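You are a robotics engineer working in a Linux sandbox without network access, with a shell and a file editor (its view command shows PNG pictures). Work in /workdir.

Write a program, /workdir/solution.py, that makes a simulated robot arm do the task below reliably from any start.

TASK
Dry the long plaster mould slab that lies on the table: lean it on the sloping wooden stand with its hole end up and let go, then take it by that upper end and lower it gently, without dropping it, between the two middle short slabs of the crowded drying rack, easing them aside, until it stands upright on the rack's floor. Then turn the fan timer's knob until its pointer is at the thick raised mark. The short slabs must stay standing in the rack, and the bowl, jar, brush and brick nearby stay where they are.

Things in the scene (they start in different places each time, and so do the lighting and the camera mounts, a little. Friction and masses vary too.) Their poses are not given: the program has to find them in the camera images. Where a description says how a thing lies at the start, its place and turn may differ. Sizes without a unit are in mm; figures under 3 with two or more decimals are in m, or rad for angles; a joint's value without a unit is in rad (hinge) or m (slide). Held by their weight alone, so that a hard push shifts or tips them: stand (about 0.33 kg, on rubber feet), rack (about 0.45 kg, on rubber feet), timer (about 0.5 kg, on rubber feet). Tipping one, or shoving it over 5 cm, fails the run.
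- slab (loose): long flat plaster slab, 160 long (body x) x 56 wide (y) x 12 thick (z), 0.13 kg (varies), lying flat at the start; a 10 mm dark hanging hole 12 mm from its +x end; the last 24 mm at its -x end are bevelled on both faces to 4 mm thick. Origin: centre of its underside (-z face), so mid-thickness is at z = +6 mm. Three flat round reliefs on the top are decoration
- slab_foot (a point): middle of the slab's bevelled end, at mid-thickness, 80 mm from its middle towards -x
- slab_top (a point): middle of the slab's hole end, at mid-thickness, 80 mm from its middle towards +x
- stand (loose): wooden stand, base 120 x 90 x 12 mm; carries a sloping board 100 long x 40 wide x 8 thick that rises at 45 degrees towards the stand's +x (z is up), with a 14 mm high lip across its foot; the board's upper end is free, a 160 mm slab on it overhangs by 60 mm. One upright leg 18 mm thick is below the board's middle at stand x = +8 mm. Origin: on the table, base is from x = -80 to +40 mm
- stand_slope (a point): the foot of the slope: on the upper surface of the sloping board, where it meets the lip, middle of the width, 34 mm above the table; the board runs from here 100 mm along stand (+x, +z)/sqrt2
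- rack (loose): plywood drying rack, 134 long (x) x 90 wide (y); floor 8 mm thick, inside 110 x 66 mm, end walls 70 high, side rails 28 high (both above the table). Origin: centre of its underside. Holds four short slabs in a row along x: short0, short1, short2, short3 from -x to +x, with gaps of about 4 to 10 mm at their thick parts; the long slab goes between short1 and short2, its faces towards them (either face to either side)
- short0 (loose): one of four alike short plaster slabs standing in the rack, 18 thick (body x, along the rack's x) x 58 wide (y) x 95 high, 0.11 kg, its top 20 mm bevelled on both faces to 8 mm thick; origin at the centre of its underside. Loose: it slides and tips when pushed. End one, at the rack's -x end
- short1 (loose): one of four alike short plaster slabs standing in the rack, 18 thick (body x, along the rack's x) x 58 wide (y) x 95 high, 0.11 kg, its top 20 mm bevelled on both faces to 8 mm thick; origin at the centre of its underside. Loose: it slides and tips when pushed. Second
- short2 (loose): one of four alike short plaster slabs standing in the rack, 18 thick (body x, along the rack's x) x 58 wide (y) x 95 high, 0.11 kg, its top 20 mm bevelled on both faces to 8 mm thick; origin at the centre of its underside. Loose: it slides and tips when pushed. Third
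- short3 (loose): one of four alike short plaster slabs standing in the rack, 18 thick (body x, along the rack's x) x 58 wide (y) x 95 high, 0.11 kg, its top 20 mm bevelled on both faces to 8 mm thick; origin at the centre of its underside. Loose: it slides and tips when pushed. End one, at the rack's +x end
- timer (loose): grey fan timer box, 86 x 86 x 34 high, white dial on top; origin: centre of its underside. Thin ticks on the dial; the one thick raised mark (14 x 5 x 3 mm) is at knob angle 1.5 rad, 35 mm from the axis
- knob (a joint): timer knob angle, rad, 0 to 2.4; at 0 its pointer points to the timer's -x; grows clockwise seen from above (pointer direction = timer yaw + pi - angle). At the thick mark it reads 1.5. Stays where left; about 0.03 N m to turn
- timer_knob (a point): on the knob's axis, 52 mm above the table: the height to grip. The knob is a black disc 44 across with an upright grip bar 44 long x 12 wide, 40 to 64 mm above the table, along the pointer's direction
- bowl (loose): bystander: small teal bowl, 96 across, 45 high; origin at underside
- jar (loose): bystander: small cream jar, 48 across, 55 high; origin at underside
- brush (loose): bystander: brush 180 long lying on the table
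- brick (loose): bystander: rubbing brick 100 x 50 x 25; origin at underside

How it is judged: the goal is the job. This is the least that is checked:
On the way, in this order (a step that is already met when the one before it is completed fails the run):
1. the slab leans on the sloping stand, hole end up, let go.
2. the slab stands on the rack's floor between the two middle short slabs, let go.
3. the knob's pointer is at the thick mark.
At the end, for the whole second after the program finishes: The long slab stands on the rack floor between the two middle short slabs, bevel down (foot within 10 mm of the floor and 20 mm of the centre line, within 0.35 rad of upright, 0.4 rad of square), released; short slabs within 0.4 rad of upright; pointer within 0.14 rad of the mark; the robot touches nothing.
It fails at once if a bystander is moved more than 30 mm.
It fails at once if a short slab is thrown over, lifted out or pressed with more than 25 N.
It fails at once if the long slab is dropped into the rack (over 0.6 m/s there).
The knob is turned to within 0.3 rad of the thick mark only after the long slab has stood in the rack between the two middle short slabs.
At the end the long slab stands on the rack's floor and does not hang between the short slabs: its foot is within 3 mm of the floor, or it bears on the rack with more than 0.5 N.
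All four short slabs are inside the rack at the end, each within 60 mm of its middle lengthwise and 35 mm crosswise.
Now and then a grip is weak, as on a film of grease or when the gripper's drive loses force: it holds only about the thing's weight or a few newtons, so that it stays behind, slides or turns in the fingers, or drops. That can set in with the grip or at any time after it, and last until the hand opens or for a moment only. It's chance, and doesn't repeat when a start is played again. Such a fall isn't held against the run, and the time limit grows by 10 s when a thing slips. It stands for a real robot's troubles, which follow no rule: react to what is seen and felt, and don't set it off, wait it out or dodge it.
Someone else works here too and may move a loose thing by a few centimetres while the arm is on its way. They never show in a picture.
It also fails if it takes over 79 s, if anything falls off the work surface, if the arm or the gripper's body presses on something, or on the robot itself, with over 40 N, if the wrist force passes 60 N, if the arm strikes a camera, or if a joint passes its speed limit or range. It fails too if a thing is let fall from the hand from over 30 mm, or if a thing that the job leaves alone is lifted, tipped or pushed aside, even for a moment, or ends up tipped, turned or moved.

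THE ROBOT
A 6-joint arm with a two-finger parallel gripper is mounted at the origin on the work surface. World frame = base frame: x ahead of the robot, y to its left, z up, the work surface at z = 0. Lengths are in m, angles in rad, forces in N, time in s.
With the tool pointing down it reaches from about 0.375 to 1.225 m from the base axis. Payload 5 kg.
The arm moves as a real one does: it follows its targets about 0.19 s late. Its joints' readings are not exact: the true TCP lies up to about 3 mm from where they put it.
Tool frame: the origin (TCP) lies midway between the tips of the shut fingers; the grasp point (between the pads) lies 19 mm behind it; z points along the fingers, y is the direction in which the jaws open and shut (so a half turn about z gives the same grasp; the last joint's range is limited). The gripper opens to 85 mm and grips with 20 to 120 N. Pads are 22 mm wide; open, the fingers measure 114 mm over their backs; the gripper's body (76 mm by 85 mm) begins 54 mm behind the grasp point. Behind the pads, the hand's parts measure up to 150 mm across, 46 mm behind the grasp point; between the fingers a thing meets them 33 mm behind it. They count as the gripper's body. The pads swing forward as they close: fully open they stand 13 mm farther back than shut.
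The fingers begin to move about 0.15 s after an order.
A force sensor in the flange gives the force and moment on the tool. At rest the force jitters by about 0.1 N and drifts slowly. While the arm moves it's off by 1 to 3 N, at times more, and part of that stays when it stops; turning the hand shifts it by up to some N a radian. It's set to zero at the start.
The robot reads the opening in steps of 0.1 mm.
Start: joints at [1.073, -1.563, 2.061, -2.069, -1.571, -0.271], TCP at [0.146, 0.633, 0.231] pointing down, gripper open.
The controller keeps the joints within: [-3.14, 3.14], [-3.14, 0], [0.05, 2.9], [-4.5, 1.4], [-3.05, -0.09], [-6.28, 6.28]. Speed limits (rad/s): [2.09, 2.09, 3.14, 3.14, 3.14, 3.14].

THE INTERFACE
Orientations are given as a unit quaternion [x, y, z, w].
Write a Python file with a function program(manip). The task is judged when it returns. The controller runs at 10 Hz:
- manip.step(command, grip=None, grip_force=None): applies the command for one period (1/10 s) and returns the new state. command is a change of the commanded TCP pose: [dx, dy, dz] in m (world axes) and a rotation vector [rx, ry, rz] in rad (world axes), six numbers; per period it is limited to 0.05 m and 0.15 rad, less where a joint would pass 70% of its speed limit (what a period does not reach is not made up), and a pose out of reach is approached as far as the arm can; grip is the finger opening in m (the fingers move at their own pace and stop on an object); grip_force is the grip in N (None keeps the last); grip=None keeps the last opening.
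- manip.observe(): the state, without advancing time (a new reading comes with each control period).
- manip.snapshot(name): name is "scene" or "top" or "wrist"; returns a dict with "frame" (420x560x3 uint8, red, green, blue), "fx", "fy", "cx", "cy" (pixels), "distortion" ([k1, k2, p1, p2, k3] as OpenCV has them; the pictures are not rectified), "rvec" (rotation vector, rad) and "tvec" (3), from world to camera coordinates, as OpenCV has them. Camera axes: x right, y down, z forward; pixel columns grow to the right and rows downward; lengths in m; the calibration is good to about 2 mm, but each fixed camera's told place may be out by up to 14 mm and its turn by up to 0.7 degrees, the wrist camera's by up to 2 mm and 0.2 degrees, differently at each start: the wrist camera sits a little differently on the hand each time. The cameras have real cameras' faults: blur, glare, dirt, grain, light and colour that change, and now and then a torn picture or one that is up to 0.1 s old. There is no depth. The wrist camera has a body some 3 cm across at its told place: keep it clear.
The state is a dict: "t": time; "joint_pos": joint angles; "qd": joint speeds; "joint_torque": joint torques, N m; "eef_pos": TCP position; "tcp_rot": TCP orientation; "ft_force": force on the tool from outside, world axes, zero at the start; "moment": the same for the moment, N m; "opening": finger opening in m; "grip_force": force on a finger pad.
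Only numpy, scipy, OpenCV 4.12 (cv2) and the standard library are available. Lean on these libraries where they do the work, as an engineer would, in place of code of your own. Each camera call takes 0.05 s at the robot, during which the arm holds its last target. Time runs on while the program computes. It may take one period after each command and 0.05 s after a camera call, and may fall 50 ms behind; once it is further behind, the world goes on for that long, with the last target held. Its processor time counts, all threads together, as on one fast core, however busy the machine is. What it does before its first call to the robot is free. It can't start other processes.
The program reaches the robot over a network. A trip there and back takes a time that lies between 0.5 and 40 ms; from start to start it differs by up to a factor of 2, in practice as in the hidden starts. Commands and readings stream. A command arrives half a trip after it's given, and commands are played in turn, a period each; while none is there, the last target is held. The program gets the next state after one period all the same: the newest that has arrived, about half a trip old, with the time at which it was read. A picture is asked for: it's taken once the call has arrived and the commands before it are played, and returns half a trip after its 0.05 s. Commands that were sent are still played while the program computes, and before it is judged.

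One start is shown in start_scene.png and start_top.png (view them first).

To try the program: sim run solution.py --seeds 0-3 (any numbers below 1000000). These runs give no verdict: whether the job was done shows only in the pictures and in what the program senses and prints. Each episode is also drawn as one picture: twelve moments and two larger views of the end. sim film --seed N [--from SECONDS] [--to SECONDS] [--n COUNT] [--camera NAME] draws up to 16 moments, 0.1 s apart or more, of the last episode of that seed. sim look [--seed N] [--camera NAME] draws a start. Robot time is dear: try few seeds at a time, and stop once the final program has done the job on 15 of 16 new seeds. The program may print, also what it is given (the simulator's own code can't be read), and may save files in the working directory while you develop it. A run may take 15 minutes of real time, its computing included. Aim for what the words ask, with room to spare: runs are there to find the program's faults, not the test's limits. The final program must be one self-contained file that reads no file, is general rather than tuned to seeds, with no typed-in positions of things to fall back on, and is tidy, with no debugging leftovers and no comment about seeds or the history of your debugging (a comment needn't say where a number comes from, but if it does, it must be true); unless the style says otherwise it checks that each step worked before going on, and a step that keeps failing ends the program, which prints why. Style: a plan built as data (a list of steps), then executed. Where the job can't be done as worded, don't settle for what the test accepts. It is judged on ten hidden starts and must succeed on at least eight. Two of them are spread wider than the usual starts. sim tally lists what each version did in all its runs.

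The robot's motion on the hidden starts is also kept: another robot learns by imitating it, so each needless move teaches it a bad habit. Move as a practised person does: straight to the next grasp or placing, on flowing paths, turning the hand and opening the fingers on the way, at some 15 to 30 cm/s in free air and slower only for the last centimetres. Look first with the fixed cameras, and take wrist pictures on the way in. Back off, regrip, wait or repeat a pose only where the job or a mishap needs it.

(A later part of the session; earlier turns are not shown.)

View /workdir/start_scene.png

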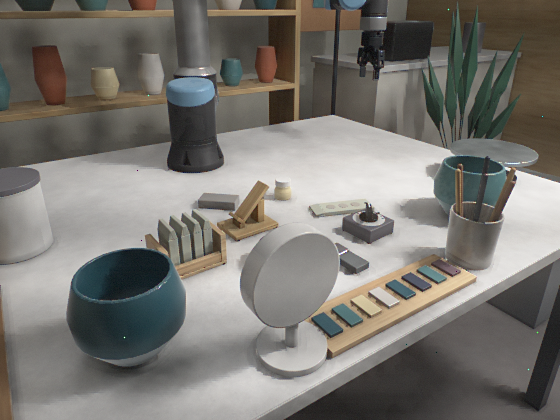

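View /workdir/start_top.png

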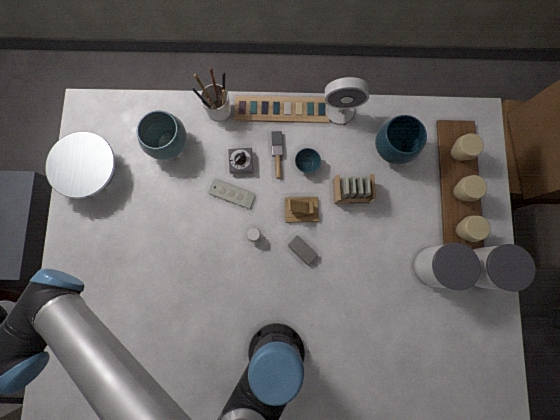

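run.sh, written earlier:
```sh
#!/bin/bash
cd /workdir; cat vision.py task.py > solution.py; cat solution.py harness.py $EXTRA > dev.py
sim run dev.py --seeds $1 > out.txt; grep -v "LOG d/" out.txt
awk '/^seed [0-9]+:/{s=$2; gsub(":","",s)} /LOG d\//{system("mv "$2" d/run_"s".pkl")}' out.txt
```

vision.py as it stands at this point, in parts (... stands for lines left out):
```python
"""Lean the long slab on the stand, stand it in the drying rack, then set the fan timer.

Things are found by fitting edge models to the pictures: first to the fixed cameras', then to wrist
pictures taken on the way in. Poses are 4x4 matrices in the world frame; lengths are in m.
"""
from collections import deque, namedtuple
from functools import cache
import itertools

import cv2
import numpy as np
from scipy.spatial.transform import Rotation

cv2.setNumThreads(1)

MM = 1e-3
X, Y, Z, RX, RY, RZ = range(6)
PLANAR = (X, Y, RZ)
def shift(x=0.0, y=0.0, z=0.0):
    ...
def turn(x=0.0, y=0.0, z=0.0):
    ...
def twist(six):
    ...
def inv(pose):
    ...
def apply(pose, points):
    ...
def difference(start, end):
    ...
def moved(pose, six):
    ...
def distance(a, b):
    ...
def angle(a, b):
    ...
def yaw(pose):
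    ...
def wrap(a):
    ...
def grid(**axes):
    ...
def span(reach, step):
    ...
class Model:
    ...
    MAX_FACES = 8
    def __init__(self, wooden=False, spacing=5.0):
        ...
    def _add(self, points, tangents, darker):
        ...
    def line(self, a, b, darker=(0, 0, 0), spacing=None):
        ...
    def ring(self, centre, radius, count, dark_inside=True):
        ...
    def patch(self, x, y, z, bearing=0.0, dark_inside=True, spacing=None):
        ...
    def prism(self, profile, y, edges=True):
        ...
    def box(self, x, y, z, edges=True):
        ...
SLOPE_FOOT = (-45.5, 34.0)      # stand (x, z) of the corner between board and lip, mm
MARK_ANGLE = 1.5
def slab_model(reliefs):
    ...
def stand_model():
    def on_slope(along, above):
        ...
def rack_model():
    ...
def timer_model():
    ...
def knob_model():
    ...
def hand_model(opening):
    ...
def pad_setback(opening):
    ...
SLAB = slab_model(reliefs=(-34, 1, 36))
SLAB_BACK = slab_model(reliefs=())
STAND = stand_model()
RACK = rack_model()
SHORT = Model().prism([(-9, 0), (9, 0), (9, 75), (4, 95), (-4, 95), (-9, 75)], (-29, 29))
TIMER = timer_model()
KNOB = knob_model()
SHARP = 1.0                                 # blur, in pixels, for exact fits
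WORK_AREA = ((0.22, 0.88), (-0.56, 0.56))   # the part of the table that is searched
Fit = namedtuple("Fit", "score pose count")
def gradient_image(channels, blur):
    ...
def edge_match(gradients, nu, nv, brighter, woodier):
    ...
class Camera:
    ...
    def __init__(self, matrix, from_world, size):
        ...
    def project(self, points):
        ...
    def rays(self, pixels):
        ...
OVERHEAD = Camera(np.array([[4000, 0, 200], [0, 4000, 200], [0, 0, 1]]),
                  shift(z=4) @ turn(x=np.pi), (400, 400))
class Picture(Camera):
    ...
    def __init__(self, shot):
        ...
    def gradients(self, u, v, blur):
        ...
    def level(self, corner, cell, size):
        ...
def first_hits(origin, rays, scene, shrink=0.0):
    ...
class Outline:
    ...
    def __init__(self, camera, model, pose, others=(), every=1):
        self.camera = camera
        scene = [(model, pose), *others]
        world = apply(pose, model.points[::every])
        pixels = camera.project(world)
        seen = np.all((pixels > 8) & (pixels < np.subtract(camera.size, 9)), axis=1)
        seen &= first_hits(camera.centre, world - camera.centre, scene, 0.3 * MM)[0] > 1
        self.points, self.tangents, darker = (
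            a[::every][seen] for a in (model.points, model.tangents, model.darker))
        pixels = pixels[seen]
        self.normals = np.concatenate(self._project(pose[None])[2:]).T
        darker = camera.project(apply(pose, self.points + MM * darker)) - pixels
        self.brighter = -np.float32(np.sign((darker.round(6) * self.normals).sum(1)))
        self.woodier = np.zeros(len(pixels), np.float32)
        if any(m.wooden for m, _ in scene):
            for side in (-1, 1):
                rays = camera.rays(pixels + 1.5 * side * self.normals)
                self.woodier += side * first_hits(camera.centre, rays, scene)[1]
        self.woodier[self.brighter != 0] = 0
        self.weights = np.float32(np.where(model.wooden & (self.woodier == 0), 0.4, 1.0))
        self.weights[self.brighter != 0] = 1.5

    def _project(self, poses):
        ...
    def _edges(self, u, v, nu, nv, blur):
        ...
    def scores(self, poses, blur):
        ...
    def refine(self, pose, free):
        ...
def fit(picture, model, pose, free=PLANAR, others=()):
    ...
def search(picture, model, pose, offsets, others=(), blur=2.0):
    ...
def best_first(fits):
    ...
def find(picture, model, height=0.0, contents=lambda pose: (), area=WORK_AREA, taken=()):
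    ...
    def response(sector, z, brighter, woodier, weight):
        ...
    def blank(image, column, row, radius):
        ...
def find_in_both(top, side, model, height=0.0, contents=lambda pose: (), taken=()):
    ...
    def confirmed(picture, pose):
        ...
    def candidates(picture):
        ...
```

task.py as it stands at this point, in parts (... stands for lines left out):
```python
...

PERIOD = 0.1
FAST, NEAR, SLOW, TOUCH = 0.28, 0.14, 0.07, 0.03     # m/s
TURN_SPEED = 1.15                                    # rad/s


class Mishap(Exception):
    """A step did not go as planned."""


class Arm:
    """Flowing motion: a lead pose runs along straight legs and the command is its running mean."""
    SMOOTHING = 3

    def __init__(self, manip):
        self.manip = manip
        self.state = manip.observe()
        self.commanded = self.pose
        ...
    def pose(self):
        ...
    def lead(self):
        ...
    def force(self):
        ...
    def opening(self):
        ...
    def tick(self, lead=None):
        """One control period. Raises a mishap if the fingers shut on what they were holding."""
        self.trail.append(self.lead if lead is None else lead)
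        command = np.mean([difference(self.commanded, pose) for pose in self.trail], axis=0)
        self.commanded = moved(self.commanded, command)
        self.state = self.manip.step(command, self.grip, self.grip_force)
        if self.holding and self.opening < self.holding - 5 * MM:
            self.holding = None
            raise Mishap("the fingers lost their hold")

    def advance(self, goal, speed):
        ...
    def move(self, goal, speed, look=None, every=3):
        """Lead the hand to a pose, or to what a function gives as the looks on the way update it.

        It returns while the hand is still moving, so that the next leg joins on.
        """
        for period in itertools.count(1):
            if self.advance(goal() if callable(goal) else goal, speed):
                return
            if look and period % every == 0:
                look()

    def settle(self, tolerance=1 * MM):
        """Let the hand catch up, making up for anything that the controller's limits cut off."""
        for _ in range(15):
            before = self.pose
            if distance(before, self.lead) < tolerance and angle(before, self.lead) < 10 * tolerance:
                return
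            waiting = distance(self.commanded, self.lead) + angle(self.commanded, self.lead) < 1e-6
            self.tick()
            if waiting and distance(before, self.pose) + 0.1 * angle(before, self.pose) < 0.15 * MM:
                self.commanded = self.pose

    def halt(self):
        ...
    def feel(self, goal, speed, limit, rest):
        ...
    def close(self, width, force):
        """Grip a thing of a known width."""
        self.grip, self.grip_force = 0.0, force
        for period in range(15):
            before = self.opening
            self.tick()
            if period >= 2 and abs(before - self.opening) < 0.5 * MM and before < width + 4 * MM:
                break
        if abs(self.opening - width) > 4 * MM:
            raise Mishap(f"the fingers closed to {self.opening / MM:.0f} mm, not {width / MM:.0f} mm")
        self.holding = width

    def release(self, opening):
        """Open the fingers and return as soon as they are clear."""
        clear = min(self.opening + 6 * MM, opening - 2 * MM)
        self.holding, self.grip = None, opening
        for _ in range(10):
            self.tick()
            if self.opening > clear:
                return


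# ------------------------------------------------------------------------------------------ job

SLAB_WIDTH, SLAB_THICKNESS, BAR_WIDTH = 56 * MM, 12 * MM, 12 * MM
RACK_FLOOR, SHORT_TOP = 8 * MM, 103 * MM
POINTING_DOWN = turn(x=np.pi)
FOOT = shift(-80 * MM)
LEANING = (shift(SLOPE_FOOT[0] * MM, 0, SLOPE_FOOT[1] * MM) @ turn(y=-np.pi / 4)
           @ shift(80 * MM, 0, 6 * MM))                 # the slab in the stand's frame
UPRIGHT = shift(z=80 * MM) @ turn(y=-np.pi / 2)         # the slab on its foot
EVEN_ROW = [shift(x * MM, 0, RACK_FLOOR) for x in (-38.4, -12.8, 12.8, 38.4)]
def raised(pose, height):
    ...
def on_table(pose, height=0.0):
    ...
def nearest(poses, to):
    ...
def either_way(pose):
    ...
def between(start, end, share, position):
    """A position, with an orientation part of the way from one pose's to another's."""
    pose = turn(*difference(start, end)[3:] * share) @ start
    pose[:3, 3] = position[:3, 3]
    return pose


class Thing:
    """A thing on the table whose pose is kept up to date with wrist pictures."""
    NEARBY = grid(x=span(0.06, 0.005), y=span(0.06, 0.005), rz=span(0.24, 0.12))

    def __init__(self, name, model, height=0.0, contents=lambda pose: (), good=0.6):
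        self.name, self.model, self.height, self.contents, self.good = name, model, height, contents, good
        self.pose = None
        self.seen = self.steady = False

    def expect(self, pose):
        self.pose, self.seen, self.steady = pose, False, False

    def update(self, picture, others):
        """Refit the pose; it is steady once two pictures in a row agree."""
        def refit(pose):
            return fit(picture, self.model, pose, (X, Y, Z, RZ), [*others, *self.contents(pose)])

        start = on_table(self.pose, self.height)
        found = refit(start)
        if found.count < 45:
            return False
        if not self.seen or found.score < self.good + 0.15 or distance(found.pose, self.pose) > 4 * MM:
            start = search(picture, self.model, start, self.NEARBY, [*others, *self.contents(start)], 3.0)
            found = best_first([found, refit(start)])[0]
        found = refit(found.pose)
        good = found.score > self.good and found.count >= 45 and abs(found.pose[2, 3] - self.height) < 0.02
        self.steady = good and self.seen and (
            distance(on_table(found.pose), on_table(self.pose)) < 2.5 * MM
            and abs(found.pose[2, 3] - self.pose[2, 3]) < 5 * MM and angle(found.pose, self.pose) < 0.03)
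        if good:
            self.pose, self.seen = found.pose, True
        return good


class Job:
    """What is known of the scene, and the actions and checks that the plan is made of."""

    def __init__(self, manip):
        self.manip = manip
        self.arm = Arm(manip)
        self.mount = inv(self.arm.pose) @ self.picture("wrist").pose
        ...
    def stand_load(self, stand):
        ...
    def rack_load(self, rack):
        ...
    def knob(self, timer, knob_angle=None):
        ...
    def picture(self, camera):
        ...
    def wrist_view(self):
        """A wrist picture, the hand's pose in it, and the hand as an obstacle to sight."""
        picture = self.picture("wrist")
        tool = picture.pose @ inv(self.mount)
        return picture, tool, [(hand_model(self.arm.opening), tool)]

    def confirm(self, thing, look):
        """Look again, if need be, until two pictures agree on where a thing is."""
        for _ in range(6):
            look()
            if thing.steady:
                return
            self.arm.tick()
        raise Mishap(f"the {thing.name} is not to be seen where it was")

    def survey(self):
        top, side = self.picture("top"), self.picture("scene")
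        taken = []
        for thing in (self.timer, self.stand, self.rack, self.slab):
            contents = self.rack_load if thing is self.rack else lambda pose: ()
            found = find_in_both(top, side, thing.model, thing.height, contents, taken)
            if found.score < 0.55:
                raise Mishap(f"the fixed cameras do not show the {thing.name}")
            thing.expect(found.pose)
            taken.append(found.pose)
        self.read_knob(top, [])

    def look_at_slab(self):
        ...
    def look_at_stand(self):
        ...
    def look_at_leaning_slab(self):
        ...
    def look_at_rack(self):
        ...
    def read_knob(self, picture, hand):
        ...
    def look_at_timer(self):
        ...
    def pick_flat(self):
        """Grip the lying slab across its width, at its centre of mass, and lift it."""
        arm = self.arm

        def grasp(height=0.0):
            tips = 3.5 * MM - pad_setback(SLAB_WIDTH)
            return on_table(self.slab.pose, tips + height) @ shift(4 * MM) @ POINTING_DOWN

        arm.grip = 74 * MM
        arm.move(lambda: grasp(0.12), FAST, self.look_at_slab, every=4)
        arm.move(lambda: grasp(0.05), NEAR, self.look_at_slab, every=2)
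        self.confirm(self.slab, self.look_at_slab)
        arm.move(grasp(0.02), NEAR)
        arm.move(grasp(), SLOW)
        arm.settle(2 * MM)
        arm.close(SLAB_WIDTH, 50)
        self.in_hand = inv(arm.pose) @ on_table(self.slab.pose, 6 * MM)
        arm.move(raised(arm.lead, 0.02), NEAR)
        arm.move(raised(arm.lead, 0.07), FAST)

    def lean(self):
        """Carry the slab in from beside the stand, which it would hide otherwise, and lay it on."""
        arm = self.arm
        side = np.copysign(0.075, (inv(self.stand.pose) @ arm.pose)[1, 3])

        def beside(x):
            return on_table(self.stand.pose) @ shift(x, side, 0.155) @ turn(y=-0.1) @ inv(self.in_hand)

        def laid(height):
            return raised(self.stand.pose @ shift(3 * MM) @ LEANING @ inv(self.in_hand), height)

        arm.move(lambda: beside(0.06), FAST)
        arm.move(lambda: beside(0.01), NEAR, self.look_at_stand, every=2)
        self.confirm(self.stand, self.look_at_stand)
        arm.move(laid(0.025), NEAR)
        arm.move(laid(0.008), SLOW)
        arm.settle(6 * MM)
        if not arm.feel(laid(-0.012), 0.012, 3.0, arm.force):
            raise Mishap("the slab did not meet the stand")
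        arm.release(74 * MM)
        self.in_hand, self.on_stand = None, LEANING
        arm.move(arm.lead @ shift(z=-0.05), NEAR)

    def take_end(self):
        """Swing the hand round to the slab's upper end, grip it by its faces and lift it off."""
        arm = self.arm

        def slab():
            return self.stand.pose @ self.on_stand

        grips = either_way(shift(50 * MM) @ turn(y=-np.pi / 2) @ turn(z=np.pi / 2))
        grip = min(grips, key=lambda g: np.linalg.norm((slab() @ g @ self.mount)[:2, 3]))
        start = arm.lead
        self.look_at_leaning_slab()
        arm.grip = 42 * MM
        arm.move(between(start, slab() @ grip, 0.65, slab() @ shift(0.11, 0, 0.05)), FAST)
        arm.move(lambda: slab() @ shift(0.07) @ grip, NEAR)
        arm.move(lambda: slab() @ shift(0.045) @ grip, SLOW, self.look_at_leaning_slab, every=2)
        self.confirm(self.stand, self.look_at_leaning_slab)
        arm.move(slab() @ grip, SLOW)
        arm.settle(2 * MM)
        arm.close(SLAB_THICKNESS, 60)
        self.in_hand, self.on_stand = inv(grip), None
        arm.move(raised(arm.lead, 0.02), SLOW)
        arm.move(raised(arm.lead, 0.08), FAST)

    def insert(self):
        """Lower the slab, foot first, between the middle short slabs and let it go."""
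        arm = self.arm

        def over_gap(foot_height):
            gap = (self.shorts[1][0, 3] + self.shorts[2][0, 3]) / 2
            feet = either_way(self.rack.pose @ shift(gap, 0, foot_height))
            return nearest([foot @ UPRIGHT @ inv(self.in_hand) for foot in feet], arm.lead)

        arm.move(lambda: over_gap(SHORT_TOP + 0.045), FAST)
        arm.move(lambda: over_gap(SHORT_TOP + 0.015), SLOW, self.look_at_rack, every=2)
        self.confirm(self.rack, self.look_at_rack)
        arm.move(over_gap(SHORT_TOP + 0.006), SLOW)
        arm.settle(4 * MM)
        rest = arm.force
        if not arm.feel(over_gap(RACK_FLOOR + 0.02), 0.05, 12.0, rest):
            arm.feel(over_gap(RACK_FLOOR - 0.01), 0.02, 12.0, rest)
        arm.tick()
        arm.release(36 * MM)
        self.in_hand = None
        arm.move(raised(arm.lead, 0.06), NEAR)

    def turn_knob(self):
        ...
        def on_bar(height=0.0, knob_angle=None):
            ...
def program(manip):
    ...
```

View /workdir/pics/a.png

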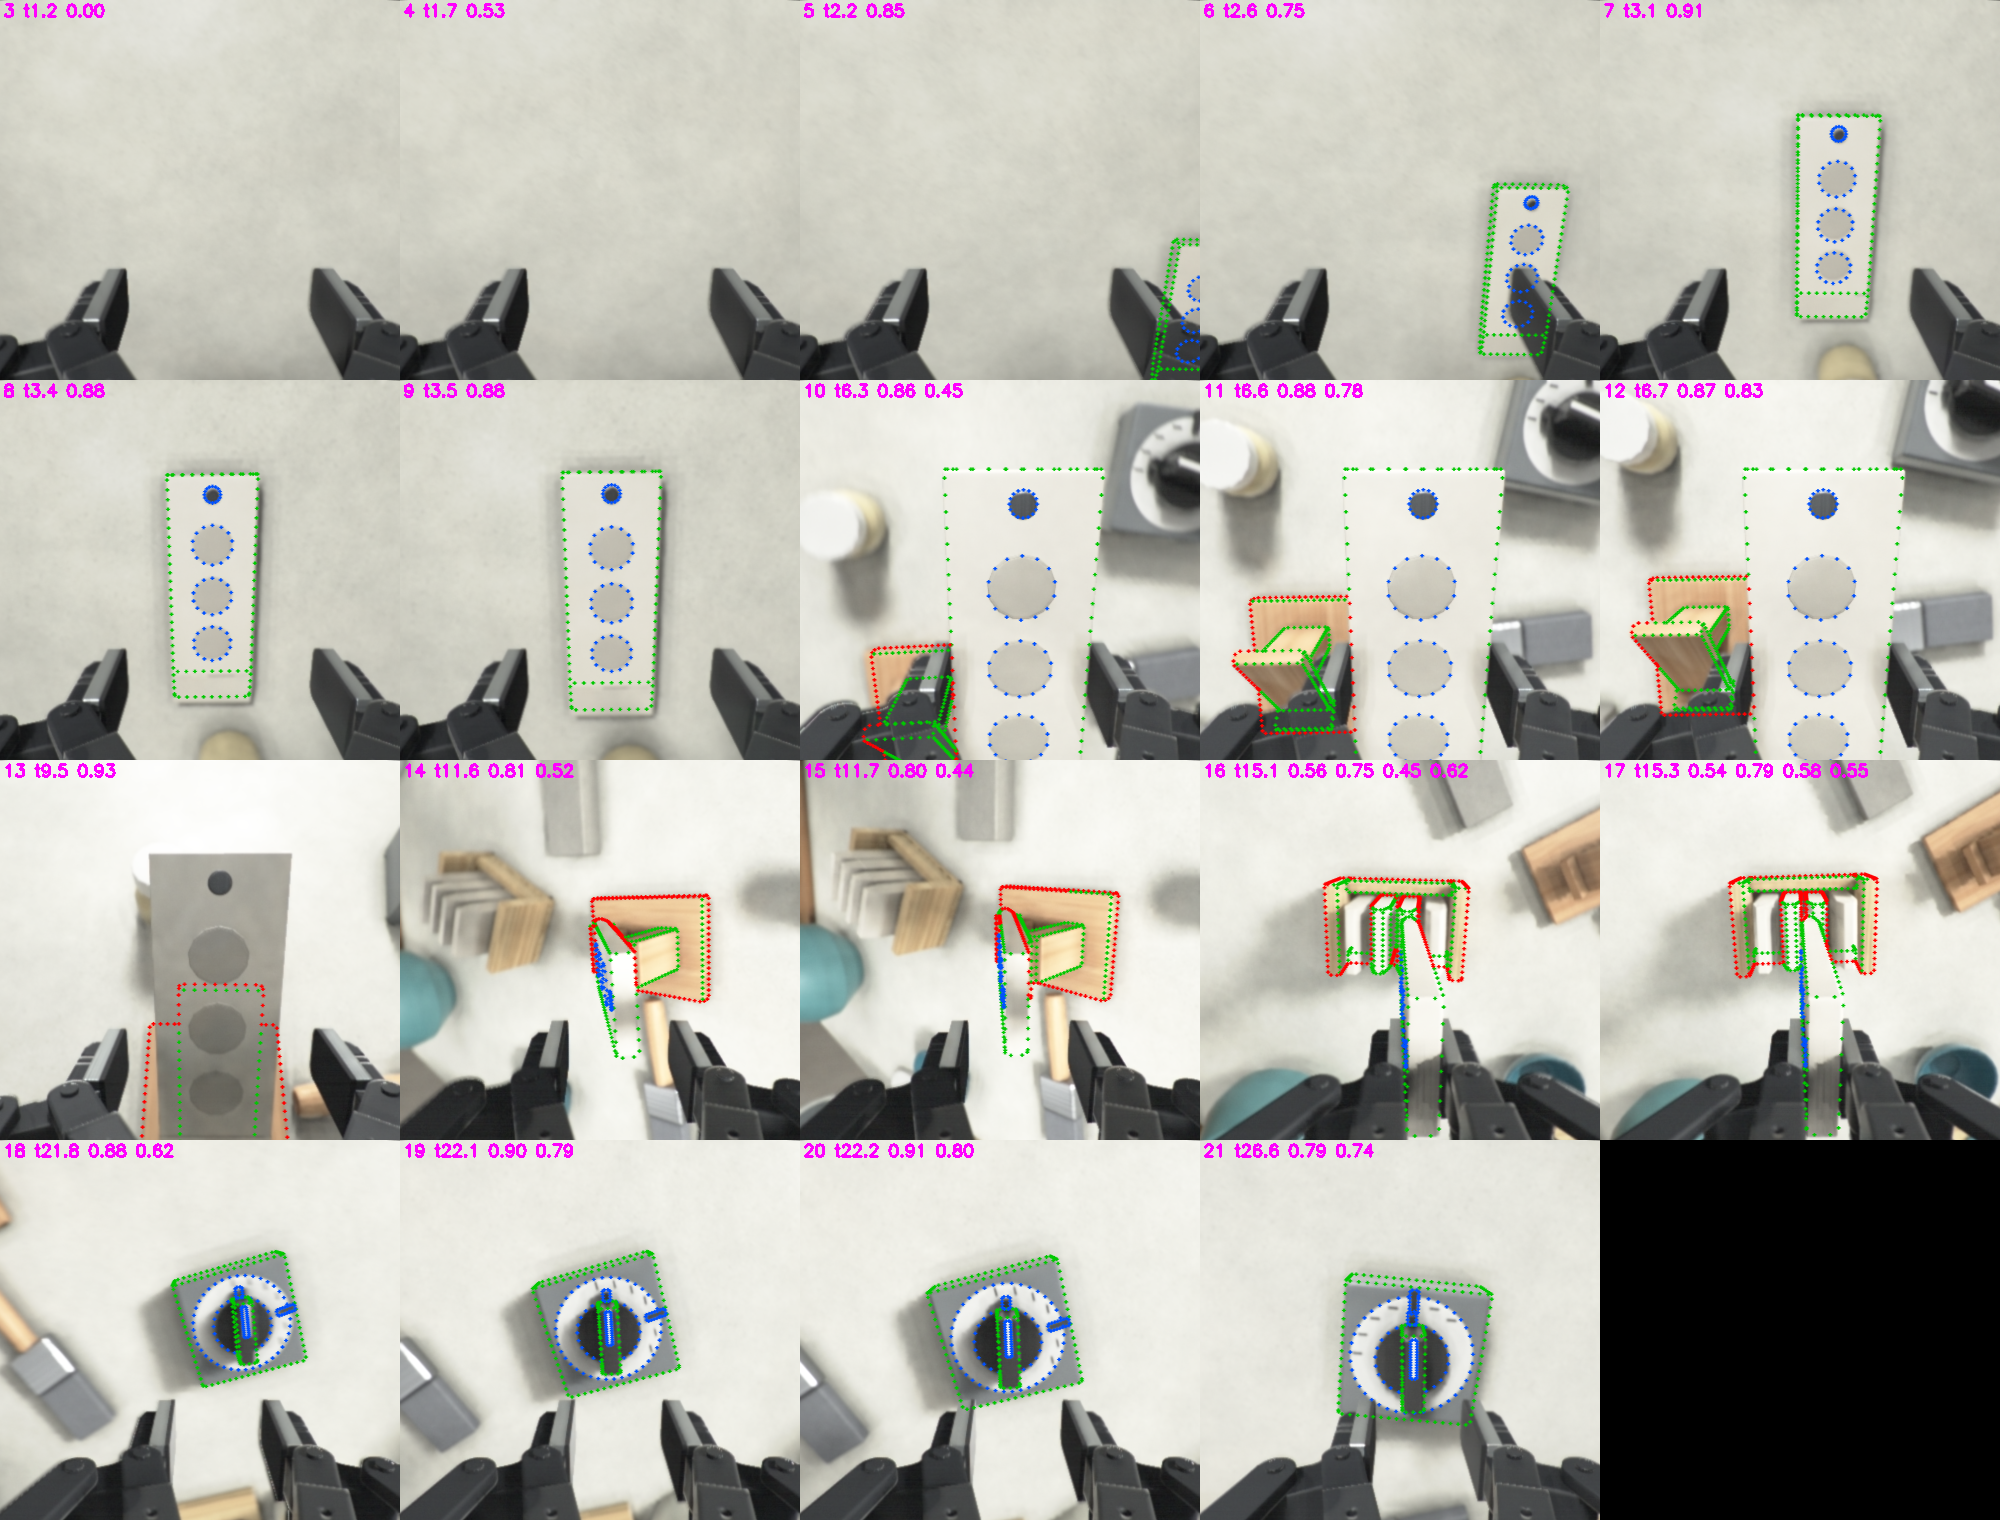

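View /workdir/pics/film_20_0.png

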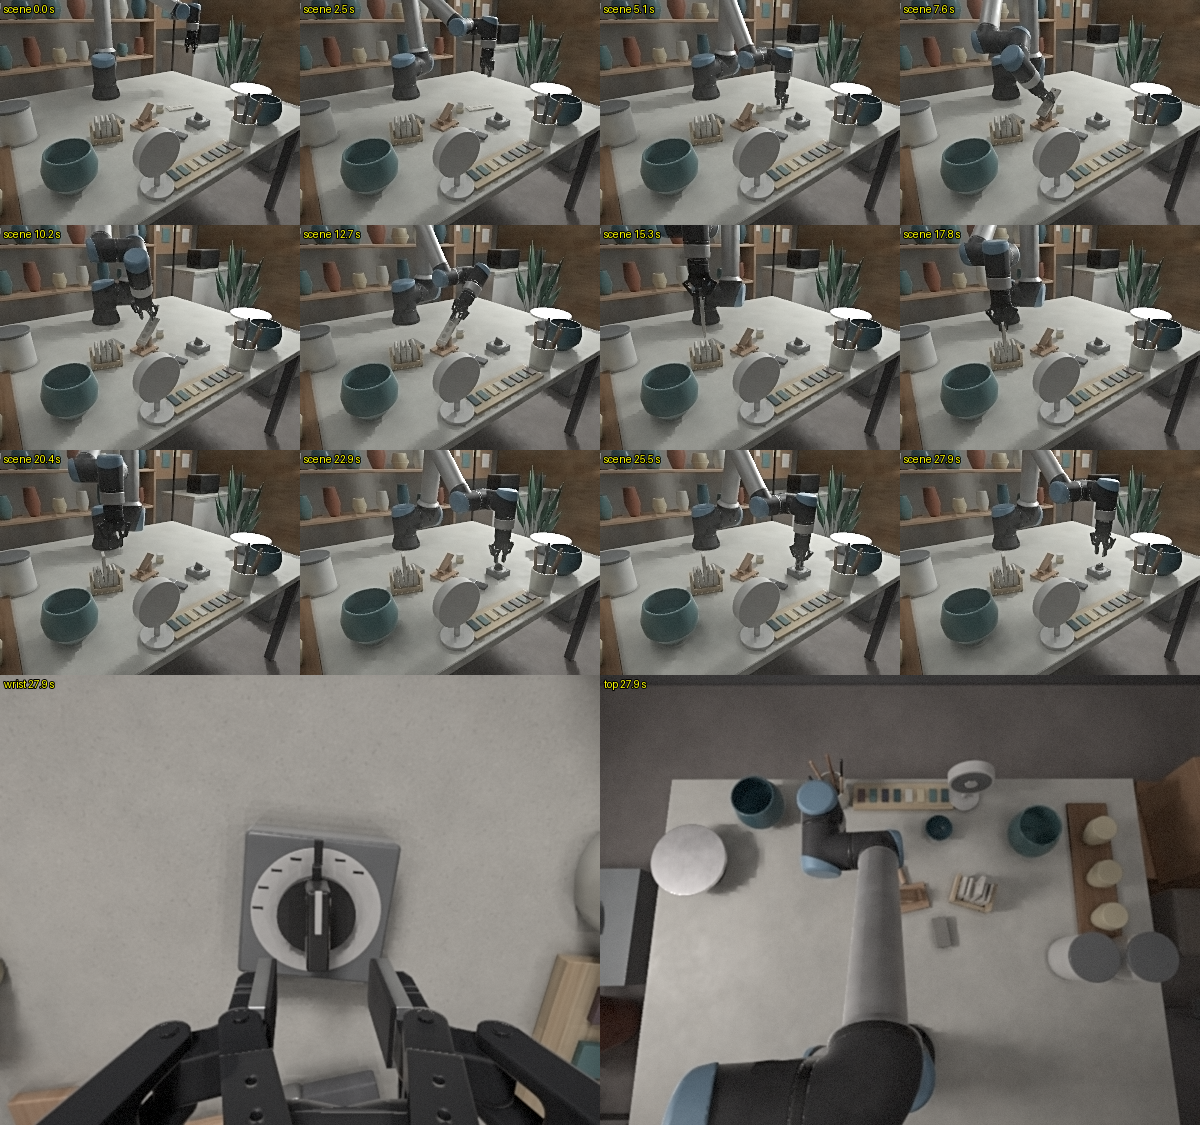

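```bash
cd /workdir && python3 - <<'E'
s=open('vision.py').read()
s=s.replace('''        seen &= first_hits(camera.centre, world - camera.centre, scene, 0.3 * MM)[0] > 1
''','''        rays = world - camera.centre
        seen &= first_hits(camera.centre, rays, scene, 0.3 * MM)[0] > 1
        painted_face = np.cross(model.tangents[::every], model.darker[::every]) @ pose[:3, :3].T
        seen &= ~painted_face.any(1) | (
            np.abs((painted_face * rays).sum(1)) > 0.2 * np.linalg.norm(rays, axis=1))
''').replace('''                rays = camera.rays(pixels + 1.5 * side * self.normals)
                self.woodier += side * first_hits(camera.centre, rays, scene)[1]''','''                beside = camera.rays(pixels + 1.5 * side * self.normals)
                self.woodier += side * first_hits(camera.centre, beside, scene)[1]''')
s=s.replace("from collections import deque, namedtuple\nfrom functools import cache\nimport itertools","import itertools\nfrom collections import Counter, deque, namedtuple\nfrom functools import cache")
open('vision.py','w').write(s)
E
cat > task.py <<'E'
# --------------------------------------------------------------------------------------- motion

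PERIOD = 0.1
FAST, NEAR, SLOW, CREEP = 0.28, 0.15, 0.07, 0.009    # m/s
TURN_SPEED = 1.2                                     # rad/s
GRIP_FORCE = 25     # low enough that the slab slides in the fingers before the wrist is overloaded


class Mishap(Exception):
    """A step did not go as planned."""


class Arm:
    """Flowing motion: a lead pose runs along straight legs and the command is its running mean."""
    SMOOTHING = 3

    def __init__(self, manip):
        self.manip = manip
        self.state = manip.observe()
        self.commanded = self.pose
        self.trail = deque([self.pose] * self.SMOOTHING, self.SMOOTHING)
        self.forces = deque([self.force], 4)
        self.grip = None
        self.holding = None     # the width of what the fingers hold

    @property
    def pose(self):
        pose = shift(*self.state["eef_pos"])
        pose[:3, :3] = Rotation.from_quat(self.state["tcp_rot"]).as_matrix()
        return pose

    @property
    def lead(self):
        return self.trail[-1]

    @property
    def force(self):
        return np.array(self.state["ft_force"])

    @property
    def opening(self):
        return self.state["opening"]

    def tick(self, lead=None):
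        """One control period. Raises a mishap if the fingers shut on what they were holding."""
        self.trail.append(self.lead if lead is None else lead)
        command = np.mean([difference(self.commanded, pose) for pose in self.trail], axis=0)
        self.commanded = moved(self.commanded, command)
        self.state = self.manip.step(command, self.grip, GRIP_FORCE)
        self.forces.append(self.force)
        if self.holding and self.opening < self.holding - 6 * MM:
            self.holding = None
            raise Mishap("the fingers lost their hold")

    def advance(self, goal, speed):
        """One period towards a goal; returns how many more it takes the lead pose to get there."""
        gap = difference(self.lead, goal)
        duration = max(np.linalg.norm(gap[:3]) / speed, np.linalg.norm(gap[3:]) / TURN_SPEED)
        periods = max(1, round(duration / PERIOD))
        self.tick(moved(self.lead, gap / periods))
        return periods - 1

    def move(self, goal, speed, look=None):
        """Lead the hand to a pose, or to what a function gives as the looks on the way update it.

        It returns while the hand is still moving, so that the next leg joins on.
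        """
        for period in itertools.count(1):
            to_go = self.advance(goal() if callable(goal) else goal, speed)
            if not to_go:
                return
            if look and period % 2 == 0 and to_go < 6:
                look()

    def settle(self, tolerance):
        """Let the hand catch up, making up for anything that the controller's limits cut off."""
        for _ in range(15):
            before = self.pose
            if distance(before, self.lead) < tolerance and angle(before, self.lead) < 10 * tolerance:
                return
            all_sent = np.allclose(self.commanded, self.trail[0]) and np.allclose(self.trail[0], self.lead)
            self.tick()
            if all_sent and distance(before, self.pose) + 0.1 * angle(before, self.pose) < 0.15 * MM:
                self.commanded = self.pose

    def halt(self, lift=0.0):
        """Stop where the hand is now, or a little above."""
        self.trail.extend([raised(self.pose, lift)] * self.SMOOTHING)

    def rest_force(self):
        """The force sensor's present offset, while nothing is touched."""
        return np.median(self.forces, axis=0)

    def touch_down(self, goal, speed, limit, overrun, rest=None):
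        """Sink to where contact is expected, slowing to a creep, until it is felt.

        Returns False if nothing has pushed back with `limit` newtons at `overrun` below the goal.
        """
        while self.pose[2, 3] > goal[2, 3] - overrun:
            height = self.lead[2, 3] - goal[2, 3]
            if height < -overrun - 8 * MM:
                return True
            sink = np.clip(3 * (height - 2 * MM), CREEP, speed) * PERIOD
            self.tick(raised(goal, height - sink))
            if rest is None and angle(self.pose, goal) < 0.08:
                rest = self.rest_force()
            if rest is not None and self.force[2] - rest[2] > limit:
                self.halt(0.5 * MM)
                return True
        self.halt()
        return False

    def close(self, width):
        """Grip a thing of a known width."""
        self.grip = 0.0
        for period in range(15):
            before = self.opening
            self.tick()
            if period >= 2 and abs(before - self.opening) < 0.5 * MM and before < width + 4 * MM:
                break
        if abs(self.opening - width) > 4 * MM:
            raise Mishap(f"the fingers closed to {self.opening / MM:.0f} mm, not {width / MM:.0f} mm")
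        self.holding = width

    def release(self, opening):
        """Open the fingers and return as soon as they are clear."""
        clear = min(self.opening + 6 * MM, opening - 2 * MM)
        self.holding, self.grip = None, opening
        for _ in range(10):
            self.tick()
            if self.opening > clear:
                return


# ------------------------------------------------------------------------------------------ job

SLAB_WIDTH, SLAB_THICKNESS, BAR_WIDTH = 56 * MM, 12 * MM, 12 * MM
RACK_FLOOR, SHORT_TOP = 8 * MM, 103 * MM
WIDE_OPEN, HALF_OPEN = 74 * MM, 38 * MM
POINTING_DOWN = turn(x=np.pi)
FOOT = shift(-80 * MM)
LEANING = (shift(SLOPE_FOOT[0] * MM, 0, SLOPE_FOOT[1] * MM) @ turn(y=-np.pi / 4)
           @ shift(80 * MM, 0, 6 * MM))                 # the slab in the stand's frame
UPRIGHT = shift(z=80 * MM) @ turn(y=-np.pi / 2)         # the slab on its foot
END_GRIP = shift(50 * MM) @ turn(y=-np.pi / 2) @ turn(z=np.pi / 2)      # the tool in the slab's frame
EVEN_ROW = [shift(x * MM, 0, RACK_FLOOR) for x in (-38.4, -12.8, 12.8, 38.4)]
GOOD = 0.6      # the score of a fit that can be trusted


def raised(pose, height):
    return shift(z=height) @ pose


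def on_table(pose, height=0.0):
    return shift(*pose[:2, 3], height) @ turn(z=yaw(pose))


def nearest(poses, to):
    return min(poses, key=lambda pose: angle(pose, to))


def either_way(pose):
    return pose, pose @ turn(z=np.pi)


def between(start, end, share, position):
    """A position, with an orientation part of the way from one pose's to another's."""
    pose = turn(*difference(start, end)[3:] * share) @ start
    pose[:3, 3] = position[:3, 3]
    return pose


class Thing:
    """A thing on the table whose pose is kept up to date with wrist pictures."""
    NEARBY = grid(x=span(0.06, 0.005), y=span(0.06, 0.005), rz=span(0.24, 0.12))
    MIN_POINTS = 55

    def __init__(self, name, model, height=0.0, contents=lambda pose: ()):
        self.name, self.model, self.height, self.contents = name, model, height, contents
        self.free = (X, Y, Z, RZ)
        self.pose = None
        self.seen = self.steady = False

    def expect(self, pose):
        self.pose, self.seen, self.steady = pose, False, False

    def update(self, picture, others):
        """Refit the pose, if the picture shows it; it is steady once two pictures in a row agree."""
        def refit(pose):
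            return fit(picture, self.model, pose, self.free, [*others, *self.contents(pose)])

        self.steady = False
        found = refit(self.pose)
        if found.count < self.MIN_POINTS:
            return False
        if not self.seen or found.score < 0.75 or distance(found.pose, self.pose) > 4 * MM:
            start = search(picture, self.model, self.pose, self.NEARBY,
                           [*others, *self.contents(self.pose)], 3.0)
            found = best_first([found, refit(start)])[0]
        found = refit(found.pose)
        if (found.score < GOOD or found.count < self.MIN_POINTS
                or abs(found.pose[2, 3] - self.height) > 0.02):
            return False
        change = difference(self.pose, found.pose)
        self.steady = self.seen and np.all(np.abs(change) < (2 * MM, 2 * MM, 4 * MM, 0.06, 0.06, 0.03))
        self.pose, self.seen = found.pose, True
        return True


class Job:
    """What is known of the scene, and the actions and checks that the plan is made of."""

    def __init__(self, manip):
        self.manip = manip
        self.arm = Arm(manip)
        self.mount = inv(self.arm.pose) @ self.picture("wrist").pose
        self.home = self.arm.pose
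        self.shorts = list(EVEN_ROW)        # in the rack's frame
        self.on_stand = None                # the slab in the stand's frame, while it leans there
        self.in_hand = None                 # the slab in the tool frame, while it is held
        self.in_rack = None                 # the slab in the rack's frame, once it is there
        self.knob_angle = 0.0
        self.slab = Thing("slab", SLAB, 6 * MM)
        self.stand = Thing("stand", STAND, contents=self.stand_load)
        self.rack = Thing("rack", RACK, contents=self.rack_load)
        self.timer = Thing("timer", TIMER, contents=lambda pose: [(KNOB, self.knob(pose))])

    def stand_load(self, stand):
        return [] if self.on_stand is None else [(SLAB, stand @ self.on_stand)]

    def rack_load(self, rack):
        return [(SHORT, rack @ short) for short in self.shorts]

    def knob(self, timer):
        return timer @ turn(z=np.pi - self.knob_angle)

    # Looking

    def picture(self, camera):
        return Picture(self.manip.snapshot(camera))

    def wrist_view(self):
        """A wrist picture, the hand's pose in it, and the hand as an obstacle to sight."""
        picture = self.picture("wrist")
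        tool = picture.pose @ inv(self.mount)
        return picture, tool, [(hand_model(self.arm.opening), tool)]

    def look_at_slab(self):
        picture, _, hand = self.wrist_view()
        self.slab.update(picture, hand)

    def look_at_stand(self):
        picture, tool, hand = self.wrist_view()
        self.refit_flat_grip(picture, tool, hand)
        self.stand.update(picture, hand + [(SLAB, tool @ self.in_hand)])

    def refit_flat_grip(self, picture, tool, hand):
        """Measure how the slab sits between fingers that hold it across its width."""
        model, pose, free = self.slab.model, tool @ self.in_hand, (X, Y, Z, RY, RZ)
        found = fit(picture, model, pose, free, hand)
        if found.score < 0.75:
            slips = grid(x=span(0.04, 0.003), z=span(0.009, 0.003), ry=span(0.8, 0.08))
            found = best_first([found, fit(picture, model, search(picture, model, pose, slips, hand, 3.0),
                                           free, hand)])[0]
        if found.score > GOOD:
            self.in_hand = inv(tool) @ found.pose

    def refit_end_grip(self, picture, tool, hand):
        """Measure how the slab sits between fingers that hold it by its upper end."""
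        model, pose, free = self.slab.model, tool @ self.in_hand, (X, Y, Z, RY)
        others = hand + [(RACK, self.rack.pose)] + self.rack_load(self.rack.pose)
        found = fit(picture, model, pose, free, others)
        slid = search(picture, model, found.pose, grid(x=span(0.028, 0.001)), others, SHARP)
        slid = fit(picture, model, slid, free, others)
        if slid.score > found.score + 0.03:
            found = slid
        if found.score > 0.5:
            self.in_hand = inv(tool) @ found.pose

    def look_at_leaning_slab(self):
        picture, _, hand = self.wrist_view()
        if self.stand.update(picture, hand):
            stand = self.stand.pose
            found = fit(picture, self.slab.model, stand @ self.on_stand, (Y, Z), hand + [(STAND, stand)])
            if found.score > GOOD:
                self.on_stand = inv(stand) @ found.pose

    def look_at_rack(self):
        picture, tool, hand = self.wrist_view()
        self.refit_end_grip(picture, tool, hand)
        hand = hand + [(SLAB, tool @ self.in_hand)]
        if self.rack.update(picture, hand):
            rack = self.rack.pose
            for i in (1, 2):
                others = hand + [(RACK, rack)] + self.rack_load(rack)
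                del others[i - len(self.shorts)]
                pose = search(picture, SHORT, rack @ EVEN_ROW[i], grid(x=span(6 * MM, 0.5 * MM)), others, SHARP)
                self.shorts[i] = inv(rack) @ fit(picture, SHORT, pose, (X, Y), others).pose

    def read_knob(self, picture, hand):
        angles = np.arange(-0.1, 2.5, 0.03)
        timer = self.timer.pose
        pose = search(picture, KNOB, self.knob(timer), grid(rz=self.knob_angle - angles), hand, SHARP)
        self.knob_angle = wrap(yaw(timer) + np.pi - yaw(fit(picture, KNOB, pose, (RZ,), hand).pose))

    def look_at_timer(self):
        picture, _, hand = self.wrist_view()
        if self.timer.update(picture, hand):
            quarters = self.timer.pose @ grid(rz=np.arange(4) * np.pi / 2)
            self.timer.pose = best_first(fit(picture, TIMER, pose, (RZ,), hand) for pose in quarters)[0].pose
            self.read_knob(picture, hand)

    def slab_on_stand(self, picture, hand):
        """The best fit of the slab as leaning on the stand."""
        stand = self.stand.pose
        others = hand + [(STAND, stand)]
        offsets = grid(x=span(0.012, 0.003), y=span(0.018, 0.003), rz=span(0.2, 0.05))
        pose = search(picture, self.slab.model, stand @ LEANING, offsets, others, 3.0)
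        return fit(picture, self.slab.model, pose, (X, Y, Z, RZ), others)

    def slab_in_rack(self, picture, hand, pose, reach):
        """The best fit of the slab as standing in the rack, up to `reach` higher than a pose."""
        others = hand + [(RACK, self.rack.pose)] + self.rack_load(self.rack.pose)
        offsets = FOOT @ grid(x=np.arange(0, reach, 0.003), y=span(0.004, 0.002), z=span(0.002, 0.002),
                              ry=span(0.12, 0.015)) @ inv(FOOT)
        pose = search(picture, self.slab.model, pose, offsets, others)
        return fit(picture, self.slab.model, pose, (X, Y, Z, RY), others)

    def confirm(self, thing, look):
        """Look, and again if need be, until two pictures agree on where a thing is."""
        for _ in range(5):
            look()
            if thing.steady:
                return True
            self.arm.tick()
        return False

    def close_in(self, thing, look, goal, far, near, speed):
        """Go from `goal(far)` to `goal(near)`, following the thing in wrist pictures."""
        for _ in range(3):
            self.arm.move(lambda: goal(near), speed, look)
            if not self.confirm(thing, look):
                raise Mishap(f"the {thing.name} is not to be seen where it was")
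            if distance(self.arm.lead, goal(near)) < 8 * MM:
                return
            self.arm.move(goal((far + near) / 2), NEAR)
        raise Mishap(f"the {thing.name} does not keep still")

    # Actions

    def survey(self):
        top, side = self.picture("top"), self.picture("scene")
        taken = []
        for thing in (self.timer, self.stand, self.rack, self.slab):
            contents = self.rack_load if thing is self.rack else lambda pose: ()
            found = find_in_both(top, side, thing.model, thing.height, contents, taken)
            if found.score < GOOD:
                raise Mishap(f"the fixed cameras do not show the {thing.name}")
            thing.expect(found.pose)
            taken.append(found.pose)
        self.read_knob(top, [])

    def pick_flat(self):
        """Grip the lying slab across its width, at its centre of mass, and lift it."""
        arm = self.arm

        def lying():
            return on_table(self.slab.pose, 6 * MM)

        def grasp(back=0.0):
            return lying() @ shift(4 * MM, 0, back - 2 * MM - pad_setback(SLAB_WIDTH)) @ POINTING_DOWN

        arm.grip = WIDE_OPEN
        arm.move(lambda: grasp(0.11), FAST, self.look_at_slab)
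        self.close_in(self.slab, self.look_at_slab, grasp, 0.11, 0.035, NEAR)
        arm.move(grasp(0.018), NEAR)
        arm.move(grasp(), SLOW)
        arm.settle(3 * MM)
        arm.close(SLAB_WIDTH)
        self.in_hand = inv(arm.pose) @ lying()
        arm.move(raised(arm.lead, 0.015), NEAR)
        arm.move(raised(arm.lead, 0.075), FAST)

    def lean(self):
        """Carry the slab in from beside the stand, which it would hide otherwise, and lay it on."""
        arm = self.arm
        side = np.sign((inv(self.stand.pose) @ arm.pose)[1, 3])

        def beside(x, y):
            return on_table(self.stand.pose) @ shift(x, side * y, 0.155) @ turn(y=-0.1) @ inv(self.in_hand)

        def laid():
            return self.stand.pose @ LEANING @ shift(3 * MM) @ inv(self.in_hand)

        arm.move(beside(0.05, 0.075), FAST)
        for aside in (0.075, 0.13):
            arm.move(lambda: beside(0.0, aside), NEAR, self.look_at_stand)
            if self.confirm(self.stand, self.look_at_stand):
                break
        else:
            raise Mishap("the stand is not to be seen where it was")
        arm.move(raised(laid(), 0.028), NEAR)
        if not arm.touch_down(laid(), SLOW, 3.0, 10 * MM):
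            before = self.in_hand
            self.refit_flat_grip(*self.wrist_view())
            if distance(before, self.in_hand) < 3 * MM:
                arm.move(raised(arm.lead, 0.06), NEAR)
                raise Mishap("the slab did not meet the stand")
        arm.release(WIDE_OPEN)
        self.in_hand = None
        arm.move(arm.lead @ shift(z=-0.05), NEAR)

    def take_end(self):
        """Swing the hand round to the slab's upper end, grip it by its faces and lift it off."""
        arm = self.arm

        def slab():
            return self.stand.pose @ self.on_stand

        def grasp(back=0.0):
            return slab() @ shift(back) @ grip

        grip = min(either_way(END_GRIP), key=lambda g: np.linalg.norm((slab() @ g @ self.mount)[:2, 3]))
        arm.grip = HALF_OPEN
        if angle(arm.lead, grasp()) > 0.5:
            arm.move(between(arm.lead, grasp(), 0.65, slab() @ shift(0.11, 0, 0.05)), FAST)
        arm.move(grasp(0.07), NEAR)
        self.close_in(self.stand, self.look_at_leaning_slab, grasp, 0.07, 0.04, SLOW)
        arm.move(grasp(), SLOW)
        arm.settle(3 * MM)
        arm.close(SLAB_THICKNESS)
        self.in_hand, self.on_stand = inv(grip), None
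        arm.move(raised(arm.lead, 0.02), SLOW)
        arm.move(raised(arm.lead, 0.08), FAST)

    def over_gap(self, foot_height):
        """The hand's pose that holds the slab upright, its foot at a height in line with the gap."""
        gap = (self.shorts[1][0, 3] + self.shorts[2][0, 3]) / 2
        feet = either_way(self.rack.pose @ shift(gap, 0, foot_height))
        return nearest([foot @ UPRIGHT @ inv(self.in_hand) for foot in feet], self.arm.lead)

    def held_foot(self):
        """Where the held slab's foot is in the rack's frame."""
        return (inv(self.rack.pose) @ self.arm.pose @ self.in_hand @ FOOT)[:3, 3]

    def insert(self):
        """Lower the slab, foot first, between the middle short slabs and let it go."""
        arm = self.arm
        arm.move(self.over_gap(SHORT_TOP + 0.045), FAST)
        self.close_in(self.rack, self.look_at_rack, self.over_gap, SHORT_TOP + 0.045, SHORT_TOP + 0.015, SLOW)
        arm.move(self.over_gap(SHORT_TOP + 0.004), SLOW / 2)
        rest = arm.rest_force()
        for limit in (5.0, 10.0, 14.0):
            if not arm.touch_down(self.over_gap(RACK_FLOOR), 0.06, limit, 26 * MM, rest):
                break
            if abs(self.held_foot()[2] - RACK_FLOOR) > 5 * MM:
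                self.refit_end_grip(*self.wrist_view())
            if self.held_foot()[2] < RACK_FLOOR + 5 * MM:
                break
        else:
            arm.move(self.over_gap(SHORT_TOP + 0.03), SLOW)
            raise Mishap("the slab sticks above the rack's floor")
        self.in_rack = inv(self.rack.pose) @ self.over_gap(RACK_FLOOR) @ self.in_hand
        arm.release(HALF_OPEN)
        self.in_hand = None
        arm.move(self.rack.pose @ self.in_rack @ shift(0.125) @ inv(self.in_rack) @ inv(self.rack.pose) @ between(arm.lead, arm.lead, 0, self.rack.pose @ self.in_rack), NEAR)

    def turn_knob(self):
        """Grip the knob's bar and turn it to the mark."""
        arm = self.arm

        def grasp(back=0.0):
            bar = self.knob(on_table(self.timer.pose)) @ shift(z=46 * MM + back)
            return nearest(either_way(bar @ POINTING_DOWN), arm.lead)

        arm.grip = HALF_OPEN
        if distance(arm.lead, grasp()) > 0.12:
            arm.move(lambda: grasp(0.12), FAST, self.look_at_timer)
        self.close_in(self.timer, self.look_at_timer, grasp, 0.12, 0.04, NEAR)
        arm.move(grasp(), SLOW)
        arm.settle(3 * MM)
        arm.close(BAR_WIDTH)
        arm.move(arm.lead @ turn(z=MARK_ANGLE - self.knob_angle), SLOW)
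        arm.settle(2 * MM)
        arm.release(HALF_OPEN)
        self.knob_angle = MARK_ANGLE
        arm.move(raised(arm.lead, 0.06), NEAR)

    # Checks

    def check_held(self):
        if not self.arm.holding:
            raise Mishap("the slab is not in the fingers")

    def check_leaning(self):
        picture, _, hand = self.wrist_view()
        found = self.slab_on_stand(picture, hand)
        if found.score < GOOD:
            raise Mishap("the slab is not seen on the stand")
        self.on_stand = inv(self.stand.pose) @ found.pose

    def check_standing(self):
        picture, _, hand = self.wrist_view()
        found = self.slab_in_rack(picture, hand, self.rack.pose @ self.in_rack, 0.02)

    def check_knob(self):
        self.timer.expect(self.timer.pose)
        if not self.confirm(self.timer, self.look_at_timer):
            raise Mishap("the timer is not to be seen")
        if abs(self.knob_angle - MARK_ANGLE) > 0.07:
            raise Mishap(f"the knob stands at {self.knob_angle:.2f} rad")


def program(manip):
    job = Job(manip)
    for act in (job.survey, job.pick_flat, job.lean, job.check_leaning, job.take_end, job.insert, job.check_standing, job.turn_knob, job.check_knob):
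        print(act.__name__, job.arm.state["t"])
        act()
    print(job.knob_angle)
E
python3 - <<'E'
s=open('/workdir/task.py').read()
a=s.index("        arm.move(self.rack.pose @ self.in_rack @ shift(0.125)"); b=s.index("\n",a)
s=s[:a]+"        arm.move(raised(arm.lead, SLAB_TOP_IN_RACK + 0.04 - arm.lead[2, 3]), NEAR)"+s[b:]
s=s.replace("RACK_FLOOR, SHORT_TOP = 8 * MM, 103 * MM","RACK_FLOOR, SHORT_TOP, SLAB_TOP_IN_RACK = 8 * MM, 103 * MM, 168 * MM")
open('/workdir/task.py','w').write(s)
E
./run.sh 1-4
```

```text
seed 1: stopped at 17.26 s: the force at the wrist passed 60 N (17.26 s, 0.51 s of it while the program computed)
  peaks (forces smoothed over 0.04 s; joint_speed as a share of its limit): {'wrist_N': 61.4, 'joint_speed': 0.37}
  printed:
    survey 0.0
    pick_flat 0.0
    lean 4.8833
    check_leaning 8.6667
    take_end 8.6667
    insert 12.9583
seed 2: ran (25.9 s, 0.63 s of it while the program computed)
  peaks (forces smoothed over 0.04 s; joint_speed as a share of its limit): {'wrist_N': 20.99, 'joint_speed': 0.39}; upsets: ['slab was moved 19 mm at 2.8 s']
  printed:
    survey 0.0
    pick_flat 0.0
    lean 5.4083
    check_leaning 9.0
    take_end 9.0
    insert 13.2917
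    check_standing 18.6833
    turn_knob 18.6833
    check_knob 24.375
    1.4801916999399154
seed 3: ran (26.57 s, 0.55 s of it while the program computed)
  peaks (forces smoothed over 0.04 s; joint_speed as a share of its limit): {'wrist_N': 23.61, 'joint_speed': 0.38}; upsets: ['slab was moved 25 mm at 2.2 s']
  printed:
    survey 0.0
    pick_flat 0.0
    lean 5.05
    check_leaning 8.9417
    take_end 8.9417
    insert 13.4
    check_standing 18.7583
    turn_knob 18.7583
    check_knob 25.0333
    1.4892386089167573
seed 4: ran (6.82 s, 0.6 s of it while the program computed)
  peaks (forces smoothed over 0.04 s; joint_speed as a share of its limit): {'wrist_N': 7.86, 'joint_speed': 0.26}
  printed:
    survey 0.0
    pick_flat 0.0
    Traceback (most recent call last):
      File "/workdir/dev.py", line 1032, in program
        try: _program(_M(manip))
             ~~~~~~~~^^^^^^^^^^^
      File "/workdir/dev.py", line 1004, in program
        act()
        ~~~^^
      File "/workdir/dev.py", line 868, in pick_flat
        arm.move(raised(arm.lead, 0.075), FAST)
        ~~~~~~~~^^^^^^^^^^^^^^^^^^^^^^^^^^^^^^^
      File "/workdir/dev.py", line 555, in move
        to_go = self.advance(goal() if callable(goal) else goal, speed)
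      File "/workdir/dev.py", line 546, in advance
        self.tick(moved(self.lead, gap / periods))
        ~~~~~~~~~^^^^^^^^^^^^^^^^^^^^^^^^^^^^^^^^^
      File "/workdir/dev.py", line 539, in tick
        raise Mishap("the fingers lost their hold")
    program.Mishap: the fingers lost their hold
seed 1 drawn, picture: /workdir/pics/film_24_1.png
seed 2 drawn, picture: /workdir/pics/film_24_2.png
seed 3 drawn, picture: /workdir/pics/film_24_3.png
seed 4 drawn, picture: /workdir/pics/film_24_4.png
4 run
```

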